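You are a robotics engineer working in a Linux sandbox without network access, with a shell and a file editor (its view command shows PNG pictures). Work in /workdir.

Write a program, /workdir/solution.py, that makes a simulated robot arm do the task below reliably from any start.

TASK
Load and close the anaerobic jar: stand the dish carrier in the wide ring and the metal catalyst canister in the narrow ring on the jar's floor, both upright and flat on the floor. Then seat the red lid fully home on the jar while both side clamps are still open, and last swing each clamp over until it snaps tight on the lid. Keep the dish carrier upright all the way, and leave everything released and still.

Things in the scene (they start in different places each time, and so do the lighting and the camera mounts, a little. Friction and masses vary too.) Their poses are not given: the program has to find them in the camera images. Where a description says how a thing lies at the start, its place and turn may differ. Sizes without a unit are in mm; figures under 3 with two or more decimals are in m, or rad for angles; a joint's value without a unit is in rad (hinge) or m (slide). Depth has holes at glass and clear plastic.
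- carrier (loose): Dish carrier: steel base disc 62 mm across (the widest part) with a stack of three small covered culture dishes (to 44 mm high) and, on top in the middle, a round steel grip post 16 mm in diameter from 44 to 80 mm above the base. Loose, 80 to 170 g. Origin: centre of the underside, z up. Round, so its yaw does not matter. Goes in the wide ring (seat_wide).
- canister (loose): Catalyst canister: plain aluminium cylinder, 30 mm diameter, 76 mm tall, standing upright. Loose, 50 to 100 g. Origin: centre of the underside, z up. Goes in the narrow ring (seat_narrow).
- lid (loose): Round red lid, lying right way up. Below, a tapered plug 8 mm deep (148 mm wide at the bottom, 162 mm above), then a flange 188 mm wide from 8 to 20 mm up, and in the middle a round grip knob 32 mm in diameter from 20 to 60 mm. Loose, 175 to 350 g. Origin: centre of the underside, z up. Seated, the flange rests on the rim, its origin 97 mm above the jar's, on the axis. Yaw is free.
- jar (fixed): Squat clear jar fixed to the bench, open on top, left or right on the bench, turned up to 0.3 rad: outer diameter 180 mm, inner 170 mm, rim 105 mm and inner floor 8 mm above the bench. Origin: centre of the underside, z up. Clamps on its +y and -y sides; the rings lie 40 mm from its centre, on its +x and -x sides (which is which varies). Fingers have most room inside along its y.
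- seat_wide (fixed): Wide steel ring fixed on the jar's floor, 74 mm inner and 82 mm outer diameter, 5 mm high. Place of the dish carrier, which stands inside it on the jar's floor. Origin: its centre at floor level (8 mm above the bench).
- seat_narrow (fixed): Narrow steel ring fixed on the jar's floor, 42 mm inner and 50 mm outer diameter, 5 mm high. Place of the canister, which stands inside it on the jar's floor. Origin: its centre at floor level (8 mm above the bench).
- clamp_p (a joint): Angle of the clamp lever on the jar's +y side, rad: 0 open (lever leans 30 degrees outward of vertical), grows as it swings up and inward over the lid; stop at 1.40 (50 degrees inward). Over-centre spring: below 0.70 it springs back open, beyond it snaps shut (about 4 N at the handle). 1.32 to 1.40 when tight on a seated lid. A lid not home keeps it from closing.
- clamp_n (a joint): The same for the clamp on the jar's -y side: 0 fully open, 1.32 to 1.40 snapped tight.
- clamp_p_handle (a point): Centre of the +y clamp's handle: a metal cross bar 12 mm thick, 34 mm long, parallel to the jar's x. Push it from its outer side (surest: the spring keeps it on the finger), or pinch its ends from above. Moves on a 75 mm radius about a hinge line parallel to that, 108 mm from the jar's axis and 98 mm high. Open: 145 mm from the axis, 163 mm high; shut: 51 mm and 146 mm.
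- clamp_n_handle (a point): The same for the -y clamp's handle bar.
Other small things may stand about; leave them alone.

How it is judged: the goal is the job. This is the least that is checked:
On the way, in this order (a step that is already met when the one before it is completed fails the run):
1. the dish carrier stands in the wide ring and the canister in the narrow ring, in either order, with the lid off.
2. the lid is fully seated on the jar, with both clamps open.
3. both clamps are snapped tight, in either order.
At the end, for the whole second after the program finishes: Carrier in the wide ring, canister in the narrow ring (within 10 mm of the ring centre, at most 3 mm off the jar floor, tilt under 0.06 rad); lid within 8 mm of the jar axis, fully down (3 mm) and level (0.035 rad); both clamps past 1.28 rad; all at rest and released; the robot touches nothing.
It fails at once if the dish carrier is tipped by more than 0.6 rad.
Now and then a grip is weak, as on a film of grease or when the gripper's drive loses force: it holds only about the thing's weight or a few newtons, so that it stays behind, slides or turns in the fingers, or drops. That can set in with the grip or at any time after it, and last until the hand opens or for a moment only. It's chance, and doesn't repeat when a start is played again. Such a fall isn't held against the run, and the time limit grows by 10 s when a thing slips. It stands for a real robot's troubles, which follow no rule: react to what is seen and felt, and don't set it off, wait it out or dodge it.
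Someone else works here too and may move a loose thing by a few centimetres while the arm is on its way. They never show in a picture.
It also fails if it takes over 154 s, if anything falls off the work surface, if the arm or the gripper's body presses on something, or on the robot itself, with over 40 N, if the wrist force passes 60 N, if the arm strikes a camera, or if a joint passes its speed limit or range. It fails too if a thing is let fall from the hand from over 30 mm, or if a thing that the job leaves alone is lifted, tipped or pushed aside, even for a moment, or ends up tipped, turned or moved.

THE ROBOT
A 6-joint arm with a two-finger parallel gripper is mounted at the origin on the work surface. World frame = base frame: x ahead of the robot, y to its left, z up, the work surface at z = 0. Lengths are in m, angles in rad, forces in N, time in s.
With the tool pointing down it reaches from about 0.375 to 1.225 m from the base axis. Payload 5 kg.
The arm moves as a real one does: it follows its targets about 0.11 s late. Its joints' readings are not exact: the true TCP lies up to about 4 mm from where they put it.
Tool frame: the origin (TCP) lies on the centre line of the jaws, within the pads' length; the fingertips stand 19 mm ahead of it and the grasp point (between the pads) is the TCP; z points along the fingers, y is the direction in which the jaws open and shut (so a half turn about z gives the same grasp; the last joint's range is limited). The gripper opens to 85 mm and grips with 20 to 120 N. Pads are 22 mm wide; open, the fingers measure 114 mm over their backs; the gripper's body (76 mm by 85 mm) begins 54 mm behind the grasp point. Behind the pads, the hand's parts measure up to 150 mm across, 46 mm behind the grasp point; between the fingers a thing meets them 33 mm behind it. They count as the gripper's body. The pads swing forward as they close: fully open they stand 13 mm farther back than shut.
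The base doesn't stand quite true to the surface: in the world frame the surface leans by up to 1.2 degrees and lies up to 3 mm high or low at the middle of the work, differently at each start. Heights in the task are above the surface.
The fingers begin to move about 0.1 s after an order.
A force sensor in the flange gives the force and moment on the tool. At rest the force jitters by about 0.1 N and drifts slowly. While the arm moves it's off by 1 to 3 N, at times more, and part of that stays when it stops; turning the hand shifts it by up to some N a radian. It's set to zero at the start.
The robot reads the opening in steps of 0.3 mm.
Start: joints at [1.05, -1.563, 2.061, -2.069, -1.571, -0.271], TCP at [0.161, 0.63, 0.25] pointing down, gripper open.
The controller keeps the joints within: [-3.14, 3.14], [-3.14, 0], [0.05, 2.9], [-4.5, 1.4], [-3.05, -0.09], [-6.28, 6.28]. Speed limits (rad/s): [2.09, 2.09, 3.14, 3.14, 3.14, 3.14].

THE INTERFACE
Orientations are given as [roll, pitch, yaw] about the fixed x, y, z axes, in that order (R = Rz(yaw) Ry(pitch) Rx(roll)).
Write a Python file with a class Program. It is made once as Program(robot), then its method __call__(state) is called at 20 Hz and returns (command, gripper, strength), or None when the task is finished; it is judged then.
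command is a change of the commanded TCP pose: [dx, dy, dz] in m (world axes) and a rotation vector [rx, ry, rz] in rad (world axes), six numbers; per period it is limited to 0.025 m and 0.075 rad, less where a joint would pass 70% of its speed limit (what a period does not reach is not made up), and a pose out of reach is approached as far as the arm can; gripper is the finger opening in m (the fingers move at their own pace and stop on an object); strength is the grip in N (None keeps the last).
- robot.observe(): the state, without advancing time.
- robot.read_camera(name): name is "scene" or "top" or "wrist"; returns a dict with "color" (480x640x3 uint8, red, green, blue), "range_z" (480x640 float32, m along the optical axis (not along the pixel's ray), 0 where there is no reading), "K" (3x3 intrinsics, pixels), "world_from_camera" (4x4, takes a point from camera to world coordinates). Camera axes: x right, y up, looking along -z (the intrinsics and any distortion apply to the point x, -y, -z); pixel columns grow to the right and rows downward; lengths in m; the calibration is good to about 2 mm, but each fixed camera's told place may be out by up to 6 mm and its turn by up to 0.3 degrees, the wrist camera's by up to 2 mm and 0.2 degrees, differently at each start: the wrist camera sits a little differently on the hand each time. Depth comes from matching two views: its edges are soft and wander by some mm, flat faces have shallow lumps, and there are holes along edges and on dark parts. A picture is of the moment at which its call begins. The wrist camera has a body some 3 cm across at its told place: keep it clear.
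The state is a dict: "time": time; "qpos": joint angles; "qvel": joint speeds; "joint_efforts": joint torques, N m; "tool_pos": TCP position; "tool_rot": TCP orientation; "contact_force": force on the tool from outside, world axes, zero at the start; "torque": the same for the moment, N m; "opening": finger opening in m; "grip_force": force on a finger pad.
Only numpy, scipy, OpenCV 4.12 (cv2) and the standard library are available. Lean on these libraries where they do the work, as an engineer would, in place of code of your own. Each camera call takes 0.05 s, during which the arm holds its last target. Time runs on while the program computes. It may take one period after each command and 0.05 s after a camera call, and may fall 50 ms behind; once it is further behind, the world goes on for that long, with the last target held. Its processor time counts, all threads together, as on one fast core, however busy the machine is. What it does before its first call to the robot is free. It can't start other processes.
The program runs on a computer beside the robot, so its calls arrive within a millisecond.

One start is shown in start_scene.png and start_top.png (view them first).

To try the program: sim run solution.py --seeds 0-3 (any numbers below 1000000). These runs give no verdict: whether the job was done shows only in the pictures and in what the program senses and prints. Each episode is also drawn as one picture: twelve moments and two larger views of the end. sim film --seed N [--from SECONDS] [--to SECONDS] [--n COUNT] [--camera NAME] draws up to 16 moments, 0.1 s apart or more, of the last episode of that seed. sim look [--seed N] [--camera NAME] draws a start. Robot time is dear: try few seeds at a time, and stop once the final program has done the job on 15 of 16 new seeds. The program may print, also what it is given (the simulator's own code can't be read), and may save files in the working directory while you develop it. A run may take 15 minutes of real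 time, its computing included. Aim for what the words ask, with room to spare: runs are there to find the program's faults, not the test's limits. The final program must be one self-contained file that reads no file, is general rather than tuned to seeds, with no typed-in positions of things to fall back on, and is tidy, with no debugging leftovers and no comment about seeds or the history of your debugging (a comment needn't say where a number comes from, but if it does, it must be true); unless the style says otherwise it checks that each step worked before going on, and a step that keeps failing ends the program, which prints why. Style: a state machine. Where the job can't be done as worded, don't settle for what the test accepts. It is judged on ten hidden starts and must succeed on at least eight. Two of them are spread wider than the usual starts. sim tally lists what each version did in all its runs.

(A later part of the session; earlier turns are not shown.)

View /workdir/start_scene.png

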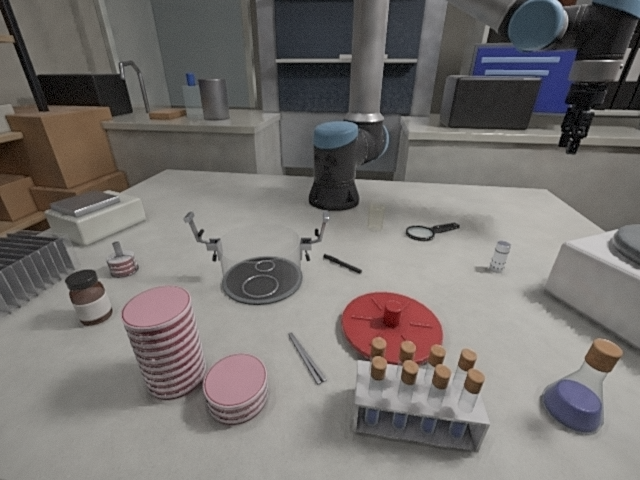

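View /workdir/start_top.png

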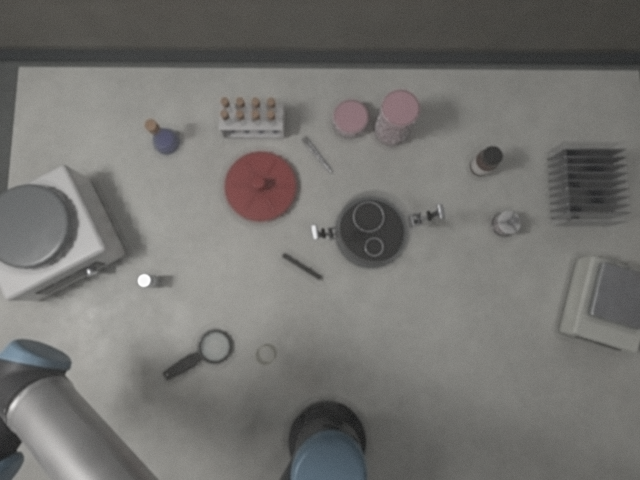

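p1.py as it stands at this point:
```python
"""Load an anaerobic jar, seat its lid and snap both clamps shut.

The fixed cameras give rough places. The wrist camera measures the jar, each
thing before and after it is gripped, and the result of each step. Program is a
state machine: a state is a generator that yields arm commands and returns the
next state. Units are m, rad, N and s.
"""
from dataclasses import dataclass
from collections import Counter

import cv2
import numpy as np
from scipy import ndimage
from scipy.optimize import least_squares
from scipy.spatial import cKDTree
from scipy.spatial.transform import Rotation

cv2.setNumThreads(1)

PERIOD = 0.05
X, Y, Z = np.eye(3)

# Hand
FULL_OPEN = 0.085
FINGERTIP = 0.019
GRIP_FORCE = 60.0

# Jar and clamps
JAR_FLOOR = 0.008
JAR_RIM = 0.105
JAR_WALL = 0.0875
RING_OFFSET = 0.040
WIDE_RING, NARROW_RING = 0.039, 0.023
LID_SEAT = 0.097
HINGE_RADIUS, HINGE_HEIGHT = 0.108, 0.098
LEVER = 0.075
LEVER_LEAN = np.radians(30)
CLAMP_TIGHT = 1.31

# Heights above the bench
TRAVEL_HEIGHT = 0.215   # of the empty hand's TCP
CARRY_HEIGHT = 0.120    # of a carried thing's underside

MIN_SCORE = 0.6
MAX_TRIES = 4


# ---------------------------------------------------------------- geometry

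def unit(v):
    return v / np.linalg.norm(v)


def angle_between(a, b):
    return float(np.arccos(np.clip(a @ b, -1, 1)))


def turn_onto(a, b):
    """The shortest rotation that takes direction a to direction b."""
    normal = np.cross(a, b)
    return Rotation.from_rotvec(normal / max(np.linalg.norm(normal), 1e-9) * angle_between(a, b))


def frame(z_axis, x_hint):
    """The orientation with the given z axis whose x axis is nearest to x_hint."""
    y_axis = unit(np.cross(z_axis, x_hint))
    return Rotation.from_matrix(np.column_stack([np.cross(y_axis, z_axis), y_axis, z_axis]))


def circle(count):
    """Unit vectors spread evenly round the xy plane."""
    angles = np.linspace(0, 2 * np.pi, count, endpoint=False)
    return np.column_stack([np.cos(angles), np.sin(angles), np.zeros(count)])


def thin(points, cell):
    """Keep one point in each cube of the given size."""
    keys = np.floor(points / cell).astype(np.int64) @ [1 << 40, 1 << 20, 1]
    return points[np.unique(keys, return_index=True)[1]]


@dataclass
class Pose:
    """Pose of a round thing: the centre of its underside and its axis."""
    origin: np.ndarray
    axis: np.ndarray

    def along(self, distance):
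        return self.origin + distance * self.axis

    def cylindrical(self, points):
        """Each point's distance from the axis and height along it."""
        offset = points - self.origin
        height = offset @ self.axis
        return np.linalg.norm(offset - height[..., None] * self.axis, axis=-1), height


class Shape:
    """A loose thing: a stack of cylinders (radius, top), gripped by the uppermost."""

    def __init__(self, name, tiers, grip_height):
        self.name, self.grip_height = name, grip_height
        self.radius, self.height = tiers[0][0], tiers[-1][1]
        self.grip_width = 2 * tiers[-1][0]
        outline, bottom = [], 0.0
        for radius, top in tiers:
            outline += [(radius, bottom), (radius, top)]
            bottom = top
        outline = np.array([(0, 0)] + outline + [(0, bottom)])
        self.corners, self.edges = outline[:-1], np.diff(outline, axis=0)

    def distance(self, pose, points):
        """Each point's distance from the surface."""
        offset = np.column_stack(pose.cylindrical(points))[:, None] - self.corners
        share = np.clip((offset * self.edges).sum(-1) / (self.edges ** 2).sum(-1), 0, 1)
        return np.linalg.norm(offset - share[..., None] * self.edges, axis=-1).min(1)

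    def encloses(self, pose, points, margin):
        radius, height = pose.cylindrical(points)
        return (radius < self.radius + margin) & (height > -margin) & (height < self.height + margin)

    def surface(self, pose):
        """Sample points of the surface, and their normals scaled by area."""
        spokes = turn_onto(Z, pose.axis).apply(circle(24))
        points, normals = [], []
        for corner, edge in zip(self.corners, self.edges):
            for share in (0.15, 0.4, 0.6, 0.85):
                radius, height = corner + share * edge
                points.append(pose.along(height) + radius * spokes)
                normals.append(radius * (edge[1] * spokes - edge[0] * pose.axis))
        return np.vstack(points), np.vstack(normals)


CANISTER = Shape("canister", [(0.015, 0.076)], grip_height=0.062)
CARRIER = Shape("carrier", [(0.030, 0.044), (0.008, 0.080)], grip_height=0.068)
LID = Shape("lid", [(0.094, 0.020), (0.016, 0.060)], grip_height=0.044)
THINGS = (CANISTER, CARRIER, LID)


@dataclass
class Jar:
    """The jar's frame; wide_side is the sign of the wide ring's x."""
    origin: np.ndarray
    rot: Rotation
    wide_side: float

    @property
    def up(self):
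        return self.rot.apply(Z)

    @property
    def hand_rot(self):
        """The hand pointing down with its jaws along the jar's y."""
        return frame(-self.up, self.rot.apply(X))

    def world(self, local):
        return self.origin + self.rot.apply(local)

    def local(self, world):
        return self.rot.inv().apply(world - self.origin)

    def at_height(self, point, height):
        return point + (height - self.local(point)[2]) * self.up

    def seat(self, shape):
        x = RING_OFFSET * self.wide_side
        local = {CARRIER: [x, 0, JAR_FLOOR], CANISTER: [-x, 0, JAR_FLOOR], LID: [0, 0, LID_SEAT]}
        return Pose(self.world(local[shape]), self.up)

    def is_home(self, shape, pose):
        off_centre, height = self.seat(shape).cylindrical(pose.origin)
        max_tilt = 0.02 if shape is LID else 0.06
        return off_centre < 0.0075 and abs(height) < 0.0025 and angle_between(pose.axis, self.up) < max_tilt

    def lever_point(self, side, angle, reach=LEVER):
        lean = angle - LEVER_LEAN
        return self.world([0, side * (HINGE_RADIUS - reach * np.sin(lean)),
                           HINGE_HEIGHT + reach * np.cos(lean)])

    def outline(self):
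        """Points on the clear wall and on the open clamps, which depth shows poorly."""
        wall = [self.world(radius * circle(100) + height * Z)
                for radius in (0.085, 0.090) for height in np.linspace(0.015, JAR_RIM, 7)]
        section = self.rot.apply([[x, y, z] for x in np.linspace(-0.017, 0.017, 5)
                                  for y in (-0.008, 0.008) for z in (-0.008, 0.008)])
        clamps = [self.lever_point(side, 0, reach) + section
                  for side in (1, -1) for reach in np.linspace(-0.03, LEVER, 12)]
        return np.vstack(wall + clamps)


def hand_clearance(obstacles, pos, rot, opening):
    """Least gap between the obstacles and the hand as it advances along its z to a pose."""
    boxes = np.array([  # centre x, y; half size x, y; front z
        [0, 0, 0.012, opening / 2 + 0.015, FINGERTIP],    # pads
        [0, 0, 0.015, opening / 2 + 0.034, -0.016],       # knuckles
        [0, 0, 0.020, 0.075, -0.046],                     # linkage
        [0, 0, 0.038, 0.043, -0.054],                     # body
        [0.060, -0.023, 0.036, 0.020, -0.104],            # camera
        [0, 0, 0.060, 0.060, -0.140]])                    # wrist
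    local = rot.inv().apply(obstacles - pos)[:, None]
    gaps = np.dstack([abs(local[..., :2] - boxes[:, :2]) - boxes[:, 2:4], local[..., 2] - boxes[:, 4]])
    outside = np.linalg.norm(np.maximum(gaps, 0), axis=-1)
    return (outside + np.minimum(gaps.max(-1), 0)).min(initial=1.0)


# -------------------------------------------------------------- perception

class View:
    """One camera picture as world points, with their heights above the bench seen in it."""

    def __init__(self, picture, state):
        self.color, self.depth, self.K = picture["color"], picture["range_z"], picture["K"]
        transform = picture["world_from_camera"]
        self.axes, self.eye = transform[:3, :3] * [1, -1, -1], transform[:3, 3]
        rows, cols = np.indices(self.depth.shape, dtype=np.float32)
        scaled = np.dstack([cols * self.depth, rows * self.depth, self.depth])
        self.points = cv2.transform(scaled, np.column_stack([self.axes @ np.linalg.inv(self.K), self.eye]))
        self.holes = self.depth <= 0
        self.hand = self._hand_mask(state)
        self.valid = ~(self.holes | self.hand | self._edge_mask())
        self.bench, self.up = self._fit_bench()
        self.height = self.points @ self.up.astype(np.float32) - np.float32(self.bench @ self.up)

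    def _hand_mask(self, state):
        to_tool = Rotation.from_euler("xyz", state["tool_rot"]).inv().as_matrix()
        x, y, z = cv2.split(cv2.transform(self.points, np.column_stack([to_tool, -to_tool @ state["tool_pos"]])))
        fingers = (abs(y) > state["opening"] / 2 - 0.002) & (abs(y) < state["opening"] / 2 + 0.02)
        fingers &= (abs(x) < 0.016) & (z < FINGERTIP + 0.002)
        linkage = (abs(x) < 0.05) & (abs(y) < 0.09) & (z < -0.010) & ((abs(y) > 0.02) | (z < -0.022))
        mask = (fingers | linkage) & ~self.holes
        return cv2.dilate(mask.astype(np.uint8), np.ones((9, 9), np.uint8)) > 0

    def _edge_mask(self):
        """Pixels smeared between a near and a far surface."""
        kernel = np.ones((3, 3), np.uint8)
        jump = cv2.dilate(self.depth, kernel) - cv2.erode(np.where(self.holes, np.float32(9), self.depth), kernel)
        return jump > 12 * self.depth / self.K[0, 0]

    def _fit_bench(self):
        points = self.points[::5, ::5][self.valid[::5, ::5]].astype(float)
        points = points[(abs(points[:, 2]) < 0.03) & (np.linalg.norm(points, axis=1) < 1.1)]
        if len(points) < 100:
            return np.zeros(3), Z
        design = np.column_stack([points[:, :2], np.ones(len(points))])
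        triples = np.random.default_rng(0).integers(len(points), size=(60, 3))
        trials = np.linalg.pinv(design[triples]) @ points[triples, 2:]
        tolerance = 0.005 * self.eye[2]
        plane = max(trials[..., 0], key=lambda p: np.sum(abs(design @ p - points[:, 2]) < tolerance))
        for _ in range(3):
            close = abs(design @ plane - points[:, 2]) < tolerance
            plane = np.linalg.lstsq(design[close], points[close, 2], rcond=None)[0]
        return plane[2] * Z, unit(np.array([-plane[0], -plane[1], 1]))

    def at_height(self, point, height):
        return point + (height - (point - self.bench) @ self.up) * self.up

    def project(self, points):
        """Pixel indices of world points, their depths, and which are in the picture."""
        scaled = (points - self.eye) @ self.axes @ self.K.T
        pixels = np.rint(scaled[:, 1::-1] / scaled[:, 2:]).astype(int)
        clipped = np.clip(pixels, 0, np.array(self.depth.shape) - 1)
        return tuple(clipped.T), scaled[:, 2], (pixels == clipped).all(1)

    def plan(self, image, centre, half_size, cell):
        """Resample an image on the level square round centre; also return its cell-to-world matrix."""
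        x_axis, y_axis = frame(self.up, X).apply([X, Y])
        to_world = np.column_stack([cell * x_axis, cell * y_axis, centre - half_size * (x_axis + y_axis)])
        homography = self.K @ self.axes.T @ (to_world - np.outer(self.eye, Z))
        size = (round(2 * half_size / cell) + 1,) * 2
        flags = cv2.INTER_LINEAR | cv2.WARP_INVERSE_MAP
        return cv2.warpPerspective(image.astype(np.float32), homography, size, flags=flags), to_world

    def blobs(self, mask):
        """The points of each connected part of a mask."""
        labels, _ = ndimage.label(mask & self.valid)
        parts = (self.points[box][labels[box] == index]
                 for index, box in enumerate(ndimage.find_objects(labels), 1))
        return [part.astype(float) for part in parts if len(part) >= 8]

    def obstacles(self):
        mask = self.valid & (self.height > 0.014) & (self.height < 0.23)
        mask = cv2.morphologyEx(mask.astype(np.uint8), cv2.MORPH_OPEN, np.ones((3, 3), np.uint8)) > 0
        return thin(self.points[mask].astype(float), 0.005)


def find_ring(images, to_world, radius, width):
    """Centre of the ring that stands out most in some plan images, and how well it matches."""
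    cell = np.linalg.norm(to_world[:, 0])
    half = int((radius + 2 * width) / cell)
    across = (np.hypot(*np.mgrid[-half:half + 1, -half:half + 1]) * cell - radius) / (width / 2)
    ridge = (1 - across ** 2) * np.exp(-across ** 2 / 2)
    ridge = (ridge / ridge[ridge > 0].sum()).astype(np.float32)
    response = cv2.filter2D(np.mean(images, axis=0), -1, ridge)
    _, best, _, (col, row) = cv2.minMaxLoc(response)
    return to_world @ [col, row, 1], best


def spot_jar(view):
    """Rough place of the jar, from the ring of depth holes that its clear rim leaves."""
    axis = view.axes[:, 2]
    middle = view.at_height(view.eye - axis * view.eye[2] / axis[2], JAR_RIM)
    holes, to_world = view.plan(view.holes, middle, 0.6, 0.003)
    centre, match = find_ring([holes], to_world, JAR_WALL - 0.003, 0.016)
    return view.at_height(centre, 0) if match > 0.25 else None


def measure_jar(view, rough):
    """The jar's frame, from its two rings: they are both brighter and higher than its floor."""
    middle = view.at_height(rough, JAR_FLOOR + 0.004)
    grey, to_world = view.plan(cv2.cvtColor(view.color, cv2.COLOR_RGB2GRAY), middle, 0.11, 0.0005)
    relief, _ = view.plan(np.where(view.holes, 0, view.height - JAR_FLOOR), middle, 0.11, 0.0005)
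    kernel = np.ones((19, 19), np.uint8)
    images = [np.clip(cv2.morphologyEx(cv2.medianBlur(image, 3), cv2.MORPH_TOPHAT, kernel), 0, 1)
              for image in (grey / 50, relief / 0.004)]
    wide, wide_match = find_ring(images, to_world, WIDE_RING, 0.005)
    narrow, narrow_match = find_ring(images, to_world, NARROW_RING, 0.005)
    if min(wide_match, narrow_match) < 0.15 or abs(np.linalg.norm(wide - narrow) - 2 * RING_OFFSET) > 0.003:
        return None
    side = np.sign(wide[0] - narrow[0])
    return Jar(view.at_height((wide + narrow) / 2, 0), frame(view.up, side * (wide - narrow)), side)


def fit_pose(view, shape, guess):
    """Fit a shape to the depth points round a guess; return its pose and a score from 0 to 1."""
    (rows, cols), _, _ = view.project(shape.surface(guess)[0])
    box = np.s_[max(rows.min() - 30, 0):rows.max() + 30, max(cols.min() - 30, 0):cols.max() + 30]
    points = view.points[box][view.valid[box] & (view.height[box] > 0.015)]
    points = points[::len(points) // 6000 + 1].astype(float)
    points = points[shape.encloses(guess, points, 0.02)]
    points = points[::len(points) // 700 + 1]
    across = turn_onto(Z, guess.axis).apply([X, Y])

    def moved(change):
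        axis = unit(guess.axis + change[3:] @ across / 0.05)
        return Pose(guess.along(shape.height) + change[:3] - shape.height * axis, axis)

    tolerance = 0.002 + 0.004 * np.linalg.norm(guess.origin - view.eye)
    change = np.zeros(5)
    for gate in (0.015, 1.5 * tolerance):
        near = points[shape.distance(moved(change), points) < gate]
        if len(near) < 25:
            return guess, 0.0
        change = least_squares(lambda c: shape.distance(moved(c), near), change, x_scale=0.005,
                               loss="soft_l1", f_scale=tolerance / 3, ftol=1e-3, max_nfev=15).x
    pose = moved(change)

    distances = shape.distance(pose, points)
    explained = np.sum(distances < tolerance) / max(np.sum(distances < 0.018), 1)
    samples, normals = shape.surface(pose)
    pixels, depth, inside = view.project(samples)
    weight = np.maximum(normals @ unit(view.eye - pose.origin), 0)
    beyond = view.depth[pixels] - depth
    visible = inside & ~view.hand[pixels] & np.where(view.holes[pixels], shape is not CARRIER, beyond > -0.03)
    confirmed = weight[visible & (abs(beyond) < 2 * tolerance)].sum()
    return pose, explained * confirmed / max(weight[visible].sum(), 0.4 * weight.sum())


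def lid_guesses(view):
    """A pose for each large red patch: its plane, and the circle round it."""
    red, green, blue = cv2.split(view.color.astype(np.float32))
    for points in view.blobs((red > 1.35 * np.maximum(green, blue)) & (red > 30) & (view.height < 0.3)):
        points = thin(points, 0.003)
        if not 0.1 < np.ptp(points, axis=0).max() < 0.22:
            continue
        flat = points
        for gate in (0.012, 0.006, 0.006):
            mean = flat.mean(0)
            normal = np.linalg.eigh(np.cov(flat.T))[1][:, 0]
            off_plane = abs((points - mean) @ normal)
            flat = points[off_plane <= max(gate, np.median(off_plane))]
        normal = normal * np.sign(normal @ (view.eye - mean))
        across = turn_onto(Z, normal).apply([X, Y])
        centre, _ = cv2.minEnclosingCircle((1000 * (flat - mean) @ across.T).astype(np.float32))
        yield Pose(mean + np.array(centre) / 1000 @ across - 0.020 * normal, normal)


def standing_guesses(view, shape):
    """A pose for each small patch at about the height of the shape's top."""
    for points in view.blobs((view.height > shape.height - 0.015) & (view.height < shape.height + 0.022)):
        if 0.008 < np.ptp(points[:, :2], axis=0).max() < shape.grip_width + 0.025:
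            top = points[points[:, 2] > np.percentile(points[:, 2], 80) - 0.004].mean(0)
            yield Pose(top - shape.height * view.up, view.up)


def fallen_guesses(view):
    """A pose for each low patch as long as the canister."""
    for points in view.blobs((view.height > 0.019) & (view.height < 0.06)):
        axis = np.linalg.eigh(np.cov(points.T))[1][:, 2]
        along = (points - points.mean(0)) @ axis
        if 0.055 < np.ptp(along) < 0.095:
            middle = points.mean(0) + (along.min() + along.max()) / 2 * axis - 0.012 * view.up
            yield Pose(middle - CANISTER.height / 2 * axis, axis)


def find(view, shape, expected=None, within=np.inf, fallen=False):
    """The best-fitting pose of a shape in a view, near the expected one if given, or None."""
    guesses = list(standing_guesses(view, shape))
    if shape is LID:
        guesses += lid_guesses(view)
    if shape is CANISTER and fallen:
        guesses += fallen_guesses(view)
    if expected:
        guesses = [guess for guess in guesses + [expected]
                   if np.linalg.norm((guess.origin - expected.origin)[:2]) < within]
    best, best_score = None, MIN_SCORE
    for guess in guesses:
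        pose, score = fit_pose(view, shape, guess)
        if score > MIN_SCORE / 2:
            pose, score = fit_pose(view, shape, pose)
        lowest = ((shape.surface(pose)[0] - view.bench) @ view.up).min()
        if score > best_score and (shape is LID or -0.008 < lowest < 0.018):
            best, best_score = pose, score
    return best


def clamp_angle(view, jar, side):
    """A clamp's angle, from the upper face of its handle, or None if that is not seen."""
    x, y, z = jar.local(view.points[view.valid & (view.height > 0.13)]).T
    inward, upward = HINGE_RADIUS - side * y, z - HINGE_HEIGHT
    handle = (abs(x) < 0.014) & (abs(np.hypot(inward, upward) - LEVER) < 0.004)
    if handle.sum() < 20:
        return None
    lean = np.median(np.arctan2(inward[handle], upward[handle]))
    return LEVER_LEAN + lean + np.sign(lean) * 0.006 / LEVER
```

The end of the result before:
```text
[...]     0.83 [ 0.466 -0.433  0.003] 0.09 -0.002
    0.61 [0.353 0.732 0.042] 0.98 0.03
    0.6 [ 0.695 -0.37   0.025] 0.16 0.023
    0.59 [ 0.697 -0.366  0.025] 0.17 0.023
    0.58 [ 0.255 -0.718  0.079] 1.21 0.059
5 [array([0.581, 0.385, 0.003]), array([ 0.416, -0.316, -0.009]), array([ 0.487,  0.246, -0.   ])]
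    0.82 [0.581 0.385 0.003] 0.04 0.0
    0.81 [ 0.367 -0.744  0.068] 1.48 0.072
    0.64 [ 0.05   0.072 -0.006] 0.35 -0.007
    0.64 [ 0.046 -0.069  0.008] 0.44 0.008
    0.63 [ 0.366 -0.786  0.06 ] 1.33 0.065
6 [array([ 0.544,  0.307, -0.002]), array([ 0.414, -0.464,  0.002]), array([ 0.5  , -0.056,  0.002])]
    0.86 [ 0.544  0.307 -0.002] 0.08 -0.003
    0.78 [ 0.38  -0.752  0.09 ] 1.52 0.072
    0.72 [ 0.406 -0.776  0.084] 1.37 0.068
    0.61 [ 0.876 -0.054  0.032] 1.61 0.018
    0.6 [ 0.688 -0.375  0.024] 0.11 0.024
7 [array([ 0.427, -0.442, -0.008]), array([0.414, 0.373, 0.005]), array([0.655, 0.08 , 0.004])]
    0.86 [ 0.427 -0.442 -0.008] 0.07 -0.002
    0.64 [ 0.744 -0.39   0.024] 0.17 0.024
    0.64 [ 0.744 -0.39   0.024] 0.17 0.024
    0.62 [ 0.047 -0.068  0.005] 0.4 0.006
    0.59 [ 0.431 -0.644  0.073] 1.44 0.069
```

```bash
cd /workdir; python3 - <<'E'
s=open('p1.py').read()
s=s.replace("[0, 0, 0.020, 0.075, -0.046],                     # linkage","[0, 0, 0.020, opening / 4 + 0.054, -0.046],       # linkage")
s=s.replace('''def find(view, shape, expected=None, within=np.inf, fallen=False):
    """The best-fitting pose of a shape in a view, near the expected one if given, or None."""''','''def find(view, shape, expected=None, fallen=False, ruled_out=()):
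    """The best-fitting pose of a shape in a view, near the expected one if given, or None."""''')
s=s.replace('''        guesses = [guess for guess in guesses + [expected]
                   if np.linalg.norm((guess.origin - expected.origin)[:2]) < within]
    best, best_score = None, MIN_SCORE
    for guess in guesses:
''','''        guesses = [guess for guess in guesses + [expected] if span(guess.origin - expected.origin) < 0.2]
    best, best_score = None, MIN_SCORE
    for guess in guesses:
        if span(guess.origin) < 0.25 or any(span(guess.origin - place) < 0.02 for place in ruled_out):
            continue
''')
s=s.replace('''def angle_between''','''def span(v):
    """Horizontal length of a vector, or of each of several."""
    return np.linalg.norm(v[..., :2], axis=-1)


def angle_between''',1)
s=s.replace('''def clamp_angle''','''def cap_end_up(view, pose):
    """A fallen canister's pose with its axis towards the cap, which a dark seam sets off."""
    radius, along = pose.cylindrical(view.points)
    wall = view.valid & (abs(radius - CANISTER.radius) < 0.002)
    grey = cv2.cvtColor(view.color, cv2.COLOR_RGB2GRAY)
    dark = cv2.morphologyEx(grey, cv2.MORPH_BLACKHAT, np.ones((9, 9), np.uint8))
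    slices = np.arange(8, 69)
    darkness = ndimage.median(dark[wall], np.rint(1000 * along[wall]).astype(int), slices)
    if slices[np.argmax(darkness)] / 1000 > CANISTER.height / 2:
        return pose
    return Pose(pose.along(CANISTER.height), -pose.axis)


def clamp_angle''')
s=s.replace("MIN_SCORE = 0.6\nMAX_TRIES = 4","MIN_REACH = 0.385\nFALLEN_TILT = 0.9\nMIN_SCORE = 0.6\nMAX_TRIES = 4")
open('p1.py','w').write(s)
E
cat > p2.py <<'E'


# ---------------------------------------------------------------- planning

@dataclass
class Transfer:
    """One pick and place."""
    grip_at: float          # distance of the grip along the thing's axis
    shallow: float          # how far the TCP stays short of that axis
    opening: float
    grip_rot: Rotation
    goal: Pose
    goal_rot: Rotation

    def grip_pos(self, pose):
        return pose.along(self.grip_at) - self.shallow * self.grip_rot.apply(Z)

    def clearance(self, pose, obstacles):
        return hand_clearance(obstacles, self.grip_pos(pose), self.grip_rot, self.opening)


def plan_loading(shape, pose, jar, obstacles):
    """Take a thing to its seat, gripped along its axis with the hand turned clear of neighbours."""
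    axis = jar.up if angle_between(pose.axis, jar.up) < 0.05 else pose.axis
    obstacles = obstacles[span(obstacles - pose.origin) < 0.2]
    options = [Transfer(shape.grip_height, 0, shape.grip_width + 0.028, frame(-axis, heading),
                        jar.seat(shape), jar.hand_rot) for heading in jar.rot.apply(circle(24))]
    best = max(options, key=lambda option: min(option.clearance(pose, obstacles), 0.022)
               - 0.003 * (option.grip_rot * jar.hand_rot.inv()).magnitude())
    return best if best.clearance(pose, obstacles) > 0 else None


def plan_standing_up(pose, jar, obstacles):
    """Grip a fallen canister at 45 degrees, so that a quarter turn stands it up where it lies."""
    approach = unit(-jar.up - pose.axis)
    goal = Pose(jar.at_height(pose.along(CANISTER.height / 2), 0), jar.up)
    grip_rot = frame(approach, jar.up)
    plan = Transfer(0.054, 0.009, 0.055, grip_rot, goal, turn_onto(pose.axis, jar.up) * grip_rot)
    for pos, rot in ((plan.grip_pos(pose), plan.grip_rot), (goal.along(plan.grip_at), plan.goal_rot)):
        wrist = pos - 0.31 * rot.apply(Z)
        if not MIN_REACH + 0.03 < span(wrist) < 0.85 or hand_clearance(obstacles, pos, rot, plan.opening) < 0.01:
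            return None
    return plan


def plan_laying_out(pose, jar, obstacles):
    """Move a fallen canister to a bare spot, turned so that it can be stood up there."""
    options = []
    for grip_at, pitch, roll, way in product((0.018, 0.028, 0.038, 0.048, 0.058), (0, -0.3, 0.3),
                                             (0, -0.2, 0.2), (1, -1)):
        rot = frame(-jar.up, way * pose.axis) * Rotation.from_euler("XY", [roll, pitch])
        option = Transfer(grip_at, 0.010, 0.044, rot, None, None)
        awkward = 0.1 * abs(grip_at - 0.038) + 0.01 * (abs(pitch) + abs(roll))
        room = option.clearance(pose, obstacles[span(obstacles - pose.origin) < 0.2])
        if room > 0:
            options.append((min(room, 0.012) - awkward, option))
    if not options:
        return None
    plan = max(options, key=lambda option: option[0])[1]
    spots = np.vstack([jar.world(radius * circle(36)) for radius in (0.2, 0.25, 0.3, 0.35, 0.4)])
    spots = spots[(span(spots) > MIN_REACH + 0.03) & (span(spots) < 0.65)]
    room = cKDTree(obstacles[:, :2]).query(spots[:, :2])[0]
    for spot, way in product(spots[np.argsort(-room)[:15]], (1, -1)):
        axis = way * unit(np.cross(jar.up, spot))
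        plan.goal = Pose(spot + CANISTER.radius * jar.up - CANISTER.height / 2 * axis, axis)
        plan.goal_rot = frame(axis, jar.up) * frame(pose.axis, jar.up).inv() * plan.grip_rot
        if plan_standing_up(plan.goal, jar, obstacles):
            return plan
    return None


def plan_sidestep(shape, origin, obstacles):
    """A small level shift that takes a just-lifted thing out from under anything above it."""
    above = cKDTree(obstacles[obstacles[:, 2] > origin[2] + 0.015, :2])
    shifts = np.vstack([length * circle(24) for length in np.arange(0, 0.061, 0.005)])
    room = above.query((origin + shifts)[:, :2])[0] - shape.radius
    return shifts[np.argmax(np.minimum(room, 0.012) - 0.15 * span(shifts))]


def plan_route(shape, start, end, jar, obstacles):
    """A level arc for the TCP that stays low and crosses as few things as it can."""
    heights = jar.local(obstacles)[:, 2]
    tall = heights > CARRY_HEIGHT - 0.014
    tall_tree, all_tree = cKDTree(obstacles[tall, :2]), cKDTree(obstacles[:, :2])
    share = np.linspace(0, 1, 40)[:, None]
    routes = []
    for place, bulge in product((0.2, 0.5, 0.9), np.linspace(-0.3, 0.3, 13)):
        via = start + place * (end - start) + bulge * unit(np.cross(jar.up, end - start + 1e-6))
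        path = (1 - share) ** 2 * start + 2 * share * (1 - share) * via + share ** 2 * end
        if span(path).min() < min(MIN_REACH, span(start), span(end)) - 0.005 and abs(bulge) > 0.01:
            continue
        passed = np.concatenate(tall_tree.query_ball_point(path[:, :2], max(shape.radius, 0.035) + 0.02))
        height = (heights[tall][passed.astype(int)] + 0.015).max(initial=CARRY_HEIGHT)
        over_things = all_tree.query(path[1:, :2])[0] < shape.radius + 0.01
        cost = span(np.diff(path, axis=0)) @ (1 + 2 * over_things) + 6 * height
        routes.append((cost, height, path))
    _, height, path = min(routes, key=lambda route: route[0])
    return [jar.at_height(point, height + shape.grip_height) for point in path]


# ------------------------------------------------------------------ motion

class Mishap(Exception):
    """A step went wrong and may be tried again."""


class Failure(Exception):
    """The job cannot be finished."""


class Arm:
    """Motions as generators of commands; pos and rot are the commanded TCP pose."""

    def __init__(self, state):
        self.state = state
        self.pos, self.rot = self.measured()
        self.opening = FULL_OPEN
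        self.held_width = None

    def measured(self):
        return np.array(self.state["tool_pos"]), Rotation.from_euler("xyz", self.state["tool_rot"])

    def step(self, pos, rot):
        command = np.r_[pos - self.pos, (rot * self.rot.inv()).as_rotvec()]
        self.pos, self.rot = pos, rot
        yield command
        if self.held_width and self.state["opening"] < self.held_width - 0.006:
            self.held_width = None
            raise Mishap("it slipped out of the fingers")

    def hold(self, seconds):
        for _ in range(round(seconds / PERIOD)):
            yield from self.step(self.pos, self.rot)

    def halt(self):
        """Take the target back to where the arm is."""
        pos, _ = self.measured()
        while (left := np.linalg.norm(pos - self.pos)) > 1e-6:
            yield from self.step(self.pos + (pos - self.pos) * min(1, 0.02 / left), self.rot)

    def settle(self):
        yield from self.hold(0.15)
        for _ in range(12):
            if np.abs(self.state["qvel"]).max() < 0.006:
                break
            yield from self.hold(PERIOD)
        pos, rot = self.measured()
        if np.linalg.norm(pos - self.pos) > 0.002 or (rot * self.rot.inv()).magnitude() > 0.01:
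            self.pos, self.rot = pos, rot   # the controller cut some command short

    def _turn_to(self, rot):
        """Split a turn into a tilt and a spin about the fingers that keeps the last joint in range."""
        tilt = turn_onto(self.rot.apply(Z), rot.apply(Z))
        spin = ((tilt * self.rot).inv() * rot).as_rotvec()[2]
        last_joint = self.state["qpos"][5] + spin
        if abs(last_joint) > 4.6 and spin * np.sign(last_joint) > 0.5:
            spin -= 2 * np.pi * np.sign(last_joint)
        return tilt.as_rotvec(), spin

    def follow(self, path, rot=None, speed=0.35, accel=0.9, settle=True):
        """Run smoothly along a path; stop and raise Mishap on meeting something."""
        path = np.vstack([self.pos, *path])
        run = np.r_[0, np.cumsum(np.linalg.norm(np.diff(path, axis=0), axis=1) + 1e-9)]
        start_rot = self.rot
        tilt, spin = self._turn_to(self.rot if rot is None else rot)
        turn = np.hypot(np.linalg.norm(tilt), spin)
        duration = max(np.pi / 2 * run[-1] / speed, np.pi * np.sqrt(run[-1] / (2 * accel)),
                       np.pi / 2 * turn / 1.2, np.sqrt(turn))
        rest_force = np.array(self.state["contact_force"])
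        for phase in np.linspace(0, np.pi, int(duration / PERIOD) + 2)[1:]:
            share = (1 - np.cos(phase)) / 2
            yield from self.step(
                np.array([np.interp(share * run[-1], run, column) for column in path.T]),
                Rotation.from_rotvec(share * tilt) * start_rot * Rotation.from_rotvec(share * spin * Z))
            if np.linalg.norm(self.state["contact_force"] - rest_force) > 16 + 8 * turn:
                yield from self.halt()
                raise Mishap("the hand met something")
        if settle:
            yield from self.settle()

    def move(self, pos, rot=None, **options):
        yield from self.follow([pos], rot, **options)

    def touch_down(self, up, depth):
        """Creep down until the load rests on something; return whether it did."""
        readings = []
        for _ in range(4):
            readings.append(self.state["contact_force"] @ up)
            yield from self.hold(PERIOD)
        stride = 0.006 * PERIOD
        for _ in range(int(depth / stride)):
            yield from self.step(self.pos - stride * up, self.rot)
            if self.state["contact_force"] @ up > np.mean(readings) + 4:
                yield from self.halt()
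                return True
        return False

    def set_fingers(self, opening):
        """Move the fingers and wait until they stop."""
        self.opening, self.held_width = opening, None
        yield from self.hold(0.2)
        for _ in range(15):
            before = self.state["opening"]
            yield from self.hold(0.1)
            if abs(self.state["opening"] - before) < 0.0005:
                break


# ----------------------------------------------------------- state machine

class Program:
    """survey -> locate_jar -> choose -> (locate -> grip -> lift -> carry -> set_down -> inspect
    -> choose, for each thing) -> check_clamps <-> push_clamp. A mishap leads to recover, and a
    thing that is not where it was last seen to search."""

    def __init__(self, robot):
        self.robot = robot
        self.arm = Arm(robot.observe())
        self.parked = self.arm.measured()
        self.jar = self.rough_jar = None
        self.clutter = None     # points on everything that is to be left alone
        self.poses = {}         # where each thing was last seen
        self.handled = set()
        self.ruled_out = []     # places where a closer look found nothing
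        self.shape = None       # the thing being worked on
        self.side = None        # the clamp being worked on
        self.plan = None
        self.held = None        # pose of the gripped thing in the tool frame
        self.tries = Counter()
        self.commands = self.run()

    def __call__(self, state):
        self.arm.state = state
        command = next(self.commands, None)
        return None if command is None else (command, self.arm.opening, GRIP_FORCE)

    def run(self):
        state = self.survey
        try:
            while state:
                try:
                    state = yield from state()
                except Mishap as mishap:
                    self.count_setback(state.__name__, mishap)
                    state = self.recover
            print("Done: the jar is loaded, its lid is seated and both clamps are tight.")
        except Failure as failure:
            print(f"Stopped: {failure}.")

    # Helpers

    def count_setback(self, step, reason):
        subject = "clamp" if self.side else self.shape.name if self.shape else "jar"
        print(f"{subject}, {step}: {reason}")
        self.tries[subject, step] += 1
        if self.tries[subject, step] >= MAX_TRIES:
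            raise Failure(f"{step} keeps failing for the {subject}: {reason}")

    def look(self, camera="wrist"):
        return View(self.robot.read_camera(camera), self.arm.state)

    def hover(self, point, rot=None, height=TRAVEL_HEIGHT):
        yield from self.arm.move(self.jar.at_height(point, height), self.jar.hand_rot if rot is None else rot)

    def obstacles(self, view=None):
        """Points on everything but the thing being worked on."""
        seen = self.clutter if view is None else np.vstack([self.clutter, view.obstacles()])
        seen = seen[~self.shape.encloses(self.poses[self.shape], seen, 0.008)]
        others = [shape.surface(pose)[0] for shape, pose in self.poses.items() if pose and shape is not self.shape]
        return np.vstack([seen, self.jar.outline(), *others])

    def measure_held(self):
        """Update the gripped thing's pose in the hand; return whether it has moved there."""
        pos, rot = self.arm.measured()
        expected = Pose(pos + rot.apply(self.held.origin), rot.apply(self.held.axis))
        view = self.look()
        for slide in (0, 0.012, 0.024):
            pose, score = fit_pose(view, self.shape, Pose(expected.origin - slide * self.jar.up, expected.axis))
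            pose, score = fit_pose(view, self.shape, pose)
            if score > MIN_SCORE:
                self.held = Pose(rot.inv().apply(pose.origin - pos), rot.inv().apply(pose.axis))
                return (np.linalg.norm(pose.origin - expected.origin) > 0.003
                        or angle_between(pose.axis, expected.axis) > 0.06)
        raise Mishap("it is not seen between the fingers")

    def placing_pose(self, gap):
        """The hand pose that holds the thing true, a gap above its goal."""
        rot, goal = self.plan.goal_rot, self.plan.goal
        axis = rot.apply(self.held.axis)
        if 0.035 < angle_between(axis, goal.axis) < 0.4:
            rot = turn_onto(axis, goal.axis) * rot
        return goal.origin + gap * self.jar.up - rot.apply(self.held.origin), rot

    def let_go(self):
        arm = self.arm
        yield from arm.set_fingers(self.shape.grip_width + 0.015)
        self.held = None
        back = arm.pos - 0.045 * arm.rot.apply(Z)
        height = max(TRAVEL_HEIGHT, self.jar.local(back)[2])
        yield from arm.follow([back, self.jar.at_height(back, height)], speed=0.25, settle=False)

    # States

    def survey(self):
        """Find the jar, the loose things and the clutter from above."""
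        yield from self.arm.hold(PERIOD)
        view = self.look("top")
        self.rough_jar = spot_jar(view)
        if self.rough_jar is None:
            self.count_setback("survey", "it is not seen from above")
            return self.survey
        self.clutter = view.obstacles()
        for shape in THINGS:
            pose = self.poses[shape] = find(view, shape)
            if pose:
                self.clutter = self.clutter[~shape.encloses(pose, self.clutter, 0.015)]
        return self.locate_jar

    def locate_jar(self):
        """Measure the jar with the wrist camera, from a little higher at each try."""
        height = TRAVEL_HEIGHT + 0.02 * self.tries["jar", "locate_jar"]
        yield from self.arm.move(self.rough_jar + height * Z, frame(-Z, X), speed=0.45)
        self.jar = measure_jar(self.look(), self.rough_jar)
        if self.jar is None:
            self.count_setback("locate_jar", "its rings are not seen")
            return self.locate_jar
        self.clutter += self.jar.origin - self.rough_jar
        x, y, _ = self.jar.local(self.clutter).T
        self.clutter = self.clutter[(np.hypot(x, y) > 0.1) & ((abs(x) > 0.04) | (abs(y) > 0.18))]
        return self.choose

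    def choose(self):
        """Take up the first thing that is not yet home, or else the clamps."""
        yield from ()
        for shape in THINGS:
            pose = self.poses[shape]
            if not (pose and self.jar.is_home(shape, pose)):
                self.shape = shape
                return self.locate if pose else self.search
        return self.check_clamps

    def search(self):
        """Clear the fixed cameras' view and look for a thing all over the bench."""
        yield from self.arm.move(*self.parked)
        for camera in ("top", "scene"):
            pose = find(self.look(camera), self.shape, None, self.shape in self.handled, self.ruled_out)
            if pose:
                self.poses[self.shape] = pose
                return self.locate
        self.ruled_out.clear()
        self.count_setback("search", "it is nowhere to be seen")
        return self.search

    def locate(self):
        """Measure the thing from above and plan how to move it."""
        shape, jar = self.shape, self.jar
        expected = self.poses[shape]
        self.arm.opening = FULL_OPEN
        for height in (TRAVEL_HEIGHT, TRAVEL_HEIGHT + 0.13):
            yield from self.hover(expected.along(shape.height / 2), height=height)
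            view = self.look()
            pose = find(view, shape, expected, shape in self.handled)
            if pose:
                break
        else:
            self.ruled_out.append(expected.origin)
            self.count_setback("locate", "it is not where it was last seen")
            return self.search
        self.poses[shape] = pose
        if span(pose.along(shape.height / 2) - self.arm.pos) > 0.05:
            self.count_setback("approach", "it has moved")
            return self.locate
        if jar.is_home(shape, pose):
            return self.inspect

        obstacles = self.obstacles(view)
        if angle_between(pose.axis, jar.up) < FALLEN_TILT:
            self.plan = plan_loading(shape, pose, jar, obstacles)
        elif shape is CANISTER:
            pose = self.poses[shape] = cap_end_up(view, pose)
            self.plan = plan_standing_up(pose, jar, obstacles) or plan_laying_out(pose, jar, obstacles)
        else:
            raise Failure(f"the {shape.name} has fallen over")
        if self.plan is None:
            self.count_setback("locate", "the hand has no room to grip it")
            return self.locate
        return self.grip

    def grip(self):
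        """Close in, looking again on the way in case the thing was moved, and grip it."""
        arm, shape, plan = self.arm, self.shape, self.plan
        approach = plan.grip_rot.apply(Z)
        arm.opening = plan.opening
        stops = (0.052, 0.0)
        yield from self.hover(plan.grip_pos(self.poses[shape]) - stops[0] * approach, plan.grip_rot)
        for stop in stops:
            expected = self.poses[shape]
            yield from arm.move(plan.grip_pos(expected) - stop * approach, speed=0.2 if stop else 0.08)
            pose, score = fit_pose(self.look(), shape, expected)
            if score < MIN_SCORE or np.linalg.norm(plan.grip_pos(pose) - plan.grip_pos(expected)) > 0.005:
                raise Mishap("it has moved")
            self.poses[shape] = pose
        self.handled.add(shape)
        yield from arm.set_fingers(0)
        if abs(arm.state["opening"] - shape.grip_width) > 0.005:
            raise Mishap("the fingers did not close on it")
        arm.held_width = arm.state["opening"]
        self.held = Pose(arm.rot.inv().apply(pose.origin - arm.pos), arm.rot.inv().apply(pose.axis))
        self.measure_held()
        return self.lift

    def lift(self):
        """Raise the thing a little and see that it came along."""
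        arm = self.arm
        yield from arm.move(arm.pos + 0.010 * self.jar.up, accel=0.3)
        if self.measure_held() or arm.state["grip_force"] < GRIP_FORCE / 2:
            raise Mishap("the grip is weak")
        shift = plan_sidestep(self.shape, arm.pos + arm.rot.apply(self.held.origin), self.obstacles())
        if shift.any() and self.shape is not CANISTER:
            yield from arm.move(arm.pos + shift, speed=0.08, settle=False)
        return self.carry

    def carry(self):
        """Take the thing over its goal."""
        arm = self.arm
        end, rot = self.placing_pose(0)
        route = plan_route(self.shape, arm.pos, end, self.jar, self.obstacles())
        yield from arm.move(route[0], speed=0.25)
        if self.measure_held():
            raise Mishap("the grip is weak")
        yield from arm.follow(route, rot, speed=0.3)
        self.measure_held()
        return self.set_down

    def set_down(self):
        """Lower the thing until it is felt to rest, and let go."""
        arm = self.arm
        yield from arm.move(*self.placing_pose(0.025), speed=0.15)
        self.measure_held()
        yield from arm.move(*self.placing_pose(0.006), speed=0.05)
        yield from arm.touch_down(self.jar.up, 0.011)
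        self.poses[self.shape] = self.plan.goal
        yield from self.let_go()
        return self.inspect if self.jar.is_home(self.shape, self.plan.goal) else self.locate

    def inspect(self):
        """See from above the jar where the things put there really are."""
        self.arm.opening = FULL_OPEN
        yield from self.hover(self.jar.origin)
        view = self.look()
        for shape in [LID] if self.shape is LID else [s for s in (CANISTER, CARRIER) if s in self.handled]:
            pose = find(view, shape, self.poses[shape], fallen=True)
            if not (pose and self.jar.is_home(shape, pose)):
                self.shape = shape
                self.count_setback("inspect", "it is not seated")
                return self.locate
            self.poses[shape] = pose
        return self.choose

    def recover(self):
        """Put down whatever is still in the hand, back away and look afresh."""
        arm, jar = self.arm, self.jar
        yield from arm.settle()
        if self.held:
            origin = arm.pos + arm.rot.apply(self.held.origin)
            if arm.held_width:
                rest = min(self.poses[self.shape], self.plan.goal, key=lambda pose: span(pose.origin - origin))
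                gap = (origin - rest.origin) @ jar.up
                yield from arm.move(arm.pos + rest.origin + gap * jar.up - origin, speed=0.1, settle=False)
                yield from arm.move(arm.pos - max(gap - 0.005, 0) * jar.up, speed=0.1)
                yield from arm.touch_down(jar.up, 0.008)
                self.poses[self.shape] = rest
            elif span(self.poses[self.shape].origin - origin) > 0.01:
                self.poses[self.shape] = Pose(jar.at_height(origin, 0), jar.up)
        yield from self.let_go() if self.side is None else arm.move(jar.at_height(arm.pos, TRAVEL_HEIGHT))
        return self.locate if self.side is None else self.check_clamps

    def check_clamps(self):
        """See that the lid is still home, and take up a clamp that is not yet tight."""
        jar = self.jar
        self.arm.opening = FULL_OPEN
        yield from self.hover(jar.world([-0.02, -0.02, 0]), height=TRAVEL_HEIGHT + 0.03)
        view = self.look()
        loose = [side for side in (1, -1) if (clamp_angle(view, jar, side) or 0) < CLAMP_TIGHT]
        lid = find(view, LID, jar.seat(LID))
        if not (lid and jar.is_home(LID, lid)):
            self.side = None
            self.count_setback("check_clamps", "it is no longer seated")
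            return self.locate if len(loose) == 2 else self.check_clamps
        if self.side in loose:
            self.count_setback("check_clamps", "it did not snap tight")
        if not loose:
            return None
        self.side = loose[0]
        return self.push_clamp

    def push_clamp(self):
        """Push a handle along its arc with the back of the shut fingers, well past its dead centre."""
        arm, jar = self.arm, self.jar
        outward = self.side * jar.rot.apply(Y)
        offset = 0.015 * outward + (FINGERTIP - 0.010) * jar.up
        arc = [jar.lever_point(self.side, angle) + offset for angle in np.linspace(0, 1.0, 11)]
        start = arc[0] + 0.016 * outward
        arm.opening = 0
        yield from self.hover(start)
        yield from arm.move(start, speed=0.1)
        yield from arm.follow(arc, speed=0.06)
        yield from arm.move(jar.at_height(arm.pos, TRAVEL_HEIGHT), settle=False)
        return self.check_clamps
E
sed -i 's/^from dataclasses import dataclass$/from collections import Counter\nfrom dataclasses import dataclass/; 0,/XXXX/{}' p1.py
python3 - <<'E'
s=open('/workdir/p1.py').read()
s=s.replace("from dataclasses import dataclass\nfrom collections import Counter","from dataclasses import dataclass\nfrom itertools import product")
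open('/workdir/solution.py','w').write(s+open('/workdir/p2.py').read())
E
rm p1.py p2.py
cat > dbg.py <<'E'

import pickle as _pk, time as _tm
np.set_printoptions(precision=3,suppress=True,linewidth=200)
_P=Program; _ca=clamp_angle
def clamp_angle(*a):
    r=_ca(*a); print('      clamp',a[2],r and round(r,3)); return r
class Program(_P):
    def __init__(s,r):
        super().__init__(r); s.log=[]; s.fr=[]; s.cur=''; s.seq=[]; s.weak=False
        for n in 'survey locate_jar search locate grip lift carry set_down inspect recover check_clamps push_clamp open_clamp'.split():
            if hasattr(s,n): s.wrap(n)
    def wrap(s,n):
        f=getattr(s,n)
        def g():
            s.cur=n; t0=s.arm.state['time']; i0=len(s.log)
            try:
                return (yield from f())
            finally:
                F=np.array([l[1]['contact_force'] for l in s.log[i0:]] or [np.zeros(3)]); ex=''
                if s.jar and s.shape and s.poses[s.shape]:
                    p=s.poses[s.shape]
                    if n=='locate': ex=f'{s.shape.name} {p.origin} tilt {angle_between(p.axis,s.jar.up):.2f}'+(f' turn {(s.plan.grip_rot*s.jar.hand_rot.inv()).magnitude():.2f} clr {s.plan.clearance(p,s.obstacles()):.3f}' if s.plan else '')
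                    if n in('grip','lift','carry') and s.held: ex=f'held {(s.held.origin*1e3).round(1)} {s.held.axis}'
                    if n=='inspect': ex=f'{s.shape.name} off {(s.jar.rot.inv().apply(p.origin-s.jar.seat(s.shape).origin)*1e3).round(1)} tilt {angle_between(p.axis,s.jar.up):.3f}'
                if n=='survey': ex=str([p and p.origin for p in s.poses.values()])
                if n=='locate_jar' and s.jar: ex=f'{s.jar.origin} {s.jar.rot.as_euler("xyz")} {s.jar.wide_side}'
                print(f'  {t0:5.1f} {n} dF {np.linalg.norm(F-F[0],axis=1).max():.0f} {ex}')
        g.__name__=n; setattr(s,n,g)
    def look(s,camera='wrist'):
        c=s.robot.read_camera(camera); s.fr.append((s.cur,s.arm.state,c,s.shape and s.shape.name)); return View(c,s.arm.state)
    def __call__(s,st):
        r=super().__call__(st); s.log.append((s.cur,st,s.arm.pos))
        w=bool(s.arm.held_width) and st['grip_force']<40
        if w!=s.weak: print(f'      WEAK {w} t={st["time"]:.2f} f={st["grip_force"]:.1f} op={st["opening"]:.4f} z={st["tool_pos"][2]:.3f}')
        s.weak=w
        if r is None:
            fn='/workdir/d/r_%d.pkl'%(_tm.time_ns()%10**9); _pk.dump((s.fr,s.log),open(fn,'wb')); print('FILE',fn)
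        return r
E
cat > go.sh <<'E'
#!/bin/bash
cd /workdir; cat solution.py dbg.py $2 > dev.py; sim run dev.py --seeds $1 > last.txt 2>&1; cat last.txt >> all.txt
awk '/^seed [0-9]+:/{s=$2; sub(":","",s)} /FILE/{system("mv "$2" /workdir/d/run"s".pkl")}' last.txt; grep -v FILE last.txt
E
chmod +x go.sh; df -h . | tail -1; time ./go.sh 0,5
```

```text
/dev/vda        252G  1.9G   80G   3% /
seed 0: stopped at 66.64 s: the program stopped with an error, or used up its computing time (66.64 s, 1.34 s of it while the program computed)
  peaks (forces smoothed over 0.04 s; joint_speed as a share of its limit): {'wrist_N': 15.43, 'joint_speed': 0.43}
  printed:
    Traceback (most recent call last):
      File "/workdir/dev.py", line 992, in __call__
    OSError: [Errno 27] File too large
        0.0 survey dF 0 [array([ 0.53 , -0.325, -0.005]), array([0.483, 0.354, 0.006]), array([ 0.69 , -0.032,  0.001])]
        0.1 locate_jar dF 14 [0.509 0.173 0.005] [ 0.014  0.012 -0.292] 1.0
        2.8 locate dF 6 canister [ 0.527 -0.323 -0.   ] tilt 0.01 turn 0.00 clr 0.134
        5.2 grip dF 4 held [ 0.7  0.3 62.3] [-0.005  0.009 -1.   ]
        8.6 lift dF 5 held [ 0.9  0.7 62.4] [-0.012 -0.001 -1.   ]
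        9.3 carry dF 3 held [ 0.8  0.6 62.4] [-0.008  0.005 -1.   ]
       13.6 set_down dF 13 
       18.5 inspect dF 2 canister off [-0.6  1.1 -0.2] tilt 0.013
       19.2 locate dF 4 carrier [0.473 0.352 0.006] tilt 0.01 turn 0.26 clr 0.020
       20.6 grip dF 7 held [-0.6  0.9 68.1] [ 0.017 -0.006 -1.   ]
       24.5 lift dF 5 held [-0.6  0.6 68.1] [ 0.017 -0.003 -1.   ]
       25.2 carry dF 4 held [-0.1  0.6 68.1] [ 0.008 -0.    -1.   ]
       27.9 set_down dF 11 
       32.8 inspect dF 3 carrier off [-0.   1.8 -1.2] tilt 0.001
       33.5 locate dF 3 lid [ 0.68  -0.023  0.003] tilt 0.00 turn 0.00 clr 0.067
       35.3 grip dF 10 held [ 1.1  1.  44.3] [-0.011 -0.003 -1.   ]
       39.0 lift dF 8 held [ 0.6  0.9 44.4] [-0.001  0.003 -1.   ]
       39.7 carry dF 4 held [ 0.4  0.5 44.4] [-0.001  0.002 -1.   ]
       42.7 set_down dF 9 
       46.6 inspect dF 1 lid off [-1.2  2.5 -0. ] tilt 0.000
          clamp 1 0.001
          clamp -1 0.003
       46.9 check_clamps dF 2 
       47.7 push_clamp dF 20 
    clamp, push_clamp: the hand met something
       50.7 recover dF 16 
          clamp 1 0.0
          clamp -1 0.001
    clamp, check_clamps: it did not snap tight
       51.7 check_clamps dF 3 
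       53.0 push_clamp dF 18 
    clamp, push_clamp: the hand met something
       56.0 recover dF 16 
          clamp 1 -0.0
          clamp -1 0.003
    clamp, check_clamps: it did not snap tight
       57.0 check_clamps dF 3 
       58.3 push_clamp dF 18 
    clamp, push_clamp: the hand met something
       61.3 recover dF 16 
          clamp 1 -0.002
          clamp -1 0.003
    clamp, check_clamps: it did not snap tight
       62.3 check_clamps dF 3 
       63.6 push_clamp dF 19 
    clamp, push_clamp: the hand met something
    Stopped: push_clamp keeps failing for the clamp: the hand met something.
seed 5: stopped at 73.45 s: the program stopped with an error, or used up its computing time (73.45 s, 1.65 s of it while the program computed)
  peaks (forces smoothed over 0.04 s; joint_speed as a share of its limit): {'wrist_N': 12.25, 'joint_speed': 0.57}
  printed:
    Traceback (most recent call last):
      File "/workdir/dev.py", line 992, in __call__
    OSError: [Errno 27] File too large
        0.0 survey dF 0 [array([0.58 , 0.386, 0.002]), array([ 0.416, -0.316, -0.01 ]), array([0.487, 0.248, 0.   ])]
        0.1 locate_jar dF 7 [ 0.46  -0.103 -0.004] [ 0.022  0.007 -0.137] 1.0
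        3.9 locate dF 3 canister [0.575 0.387 0.005] tilt 0.01 turn 0.00 clr 0.039
        6.4 grip dF 3 held [ 0.4  0.2 62.2] [-0.002  0.001 -1.   ]
        9.8 lift dF 5 held [ 0.4  0.6 62.3] [-0.001 -0.002 -1.   ]
       10.5 carry dF 3 held [ 0.3  0.7 62.2] [ 0.    -0.002 -1.   ]
       15.2 set_down dF 12 
       20.1 inspect dF 2 canister off [-0.9  1.7  0. ] tilt 0.013
       20.8 locate dF 5 carrier [ 0.417 -0.312 -0.008] tilt 0.01 turn 1.57 clr 0.022
       22.2 grip dF 8 held [-0.7  0.2 68.1] [ 0.018 -0.004 -1.   ]
       27.6 lift dF 4 held [-0.6  0.4 68.1] [ 0.017 -0.006 -1.   ]
       28.3 carry dF 6 held [-0.3  0.5 68.2] [ 0.012 -0.001 -1.   ]
       31.9 set_down dF 14 
       36.8 inspect dF 3 carrier off [ 0.1  1.7 -1.1] tilt 0.009
       37.5 locate dF 3 lid [0.487 0.248 0.003] tilt 0.01 turn 0.00 clr 0.129
       39.7 grip dF 5 held [ 0.4  0.5 44.3] [ 0. -0. -1.]
          WEAK True t=43.23 f=15.8 op=0.0316 z=0.046
       43.1 lift dF 6 held [ 0.3  0.2 54.1] [ 0.002 -0.005 -1.   ]
    lid, lift: the grip is weak
          WEAK False t=45.77 f=14.8 op=0.0316 z=0.049
       43.8 recover dF 4 
       47.3 locate dF 1 lid [0.486 0.244 0.002] tilt 0.01 turn 0.00 clr 0.125
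       47.6 grip dF 6 held [ 0.5  0.4 44.4] [ 0.006  0.001 -1.   ]
       51.1 lift dF 10 held [ 0.4  0.4 44.4] [ 0.003 -0.003 -1.   ]
       51.8 carry dF 4 held [ 0.7  0.6 44.5] [ 0.003 -0.003 -1.   ]
       55.4 set_down dF 13 
       59.7 inspect dF 2 lid off [-0.2  0.6  0.1] tilt 0.001
          clamp 1 0.007
          clamp -1 -0.004
       60.0 check_clamps dF 2 
       60.9 push_clamp dF 15 
          clamp 1 1.379
          clamp -1 -0.003
       66.2 check_clamps dF 3 
       67.2 push_clamp dF 14 
          clamp 1 1.378
          clamp -1 1.38
       72.5 check_clamps dF 4 
    Done: the jar is loaded, its lid is seated and both clamps are tight.
seed 0 drawn, picture: /workdir/pics/film_12_0.png
seed 5 drawn, picture: /workdir/pics/film_12_5.png
2 run
sh: -c: line 1: syntax error near unexpected token `('
sh: -c: line 1: `mv _pk.dump((s.fr,s.log),open(fn,'wb')); /workdir/d/run0.pkl'
sh: -c: line 1: syntax error near unexpected token `('
sh: -c: line 1: `mv _pk.dump((s.fr,s.log),open(fn,'wb')); /workdir/d/run5.pkl'

real	1m22.765s
user	0m0.050s
sys	0m0.004s
```

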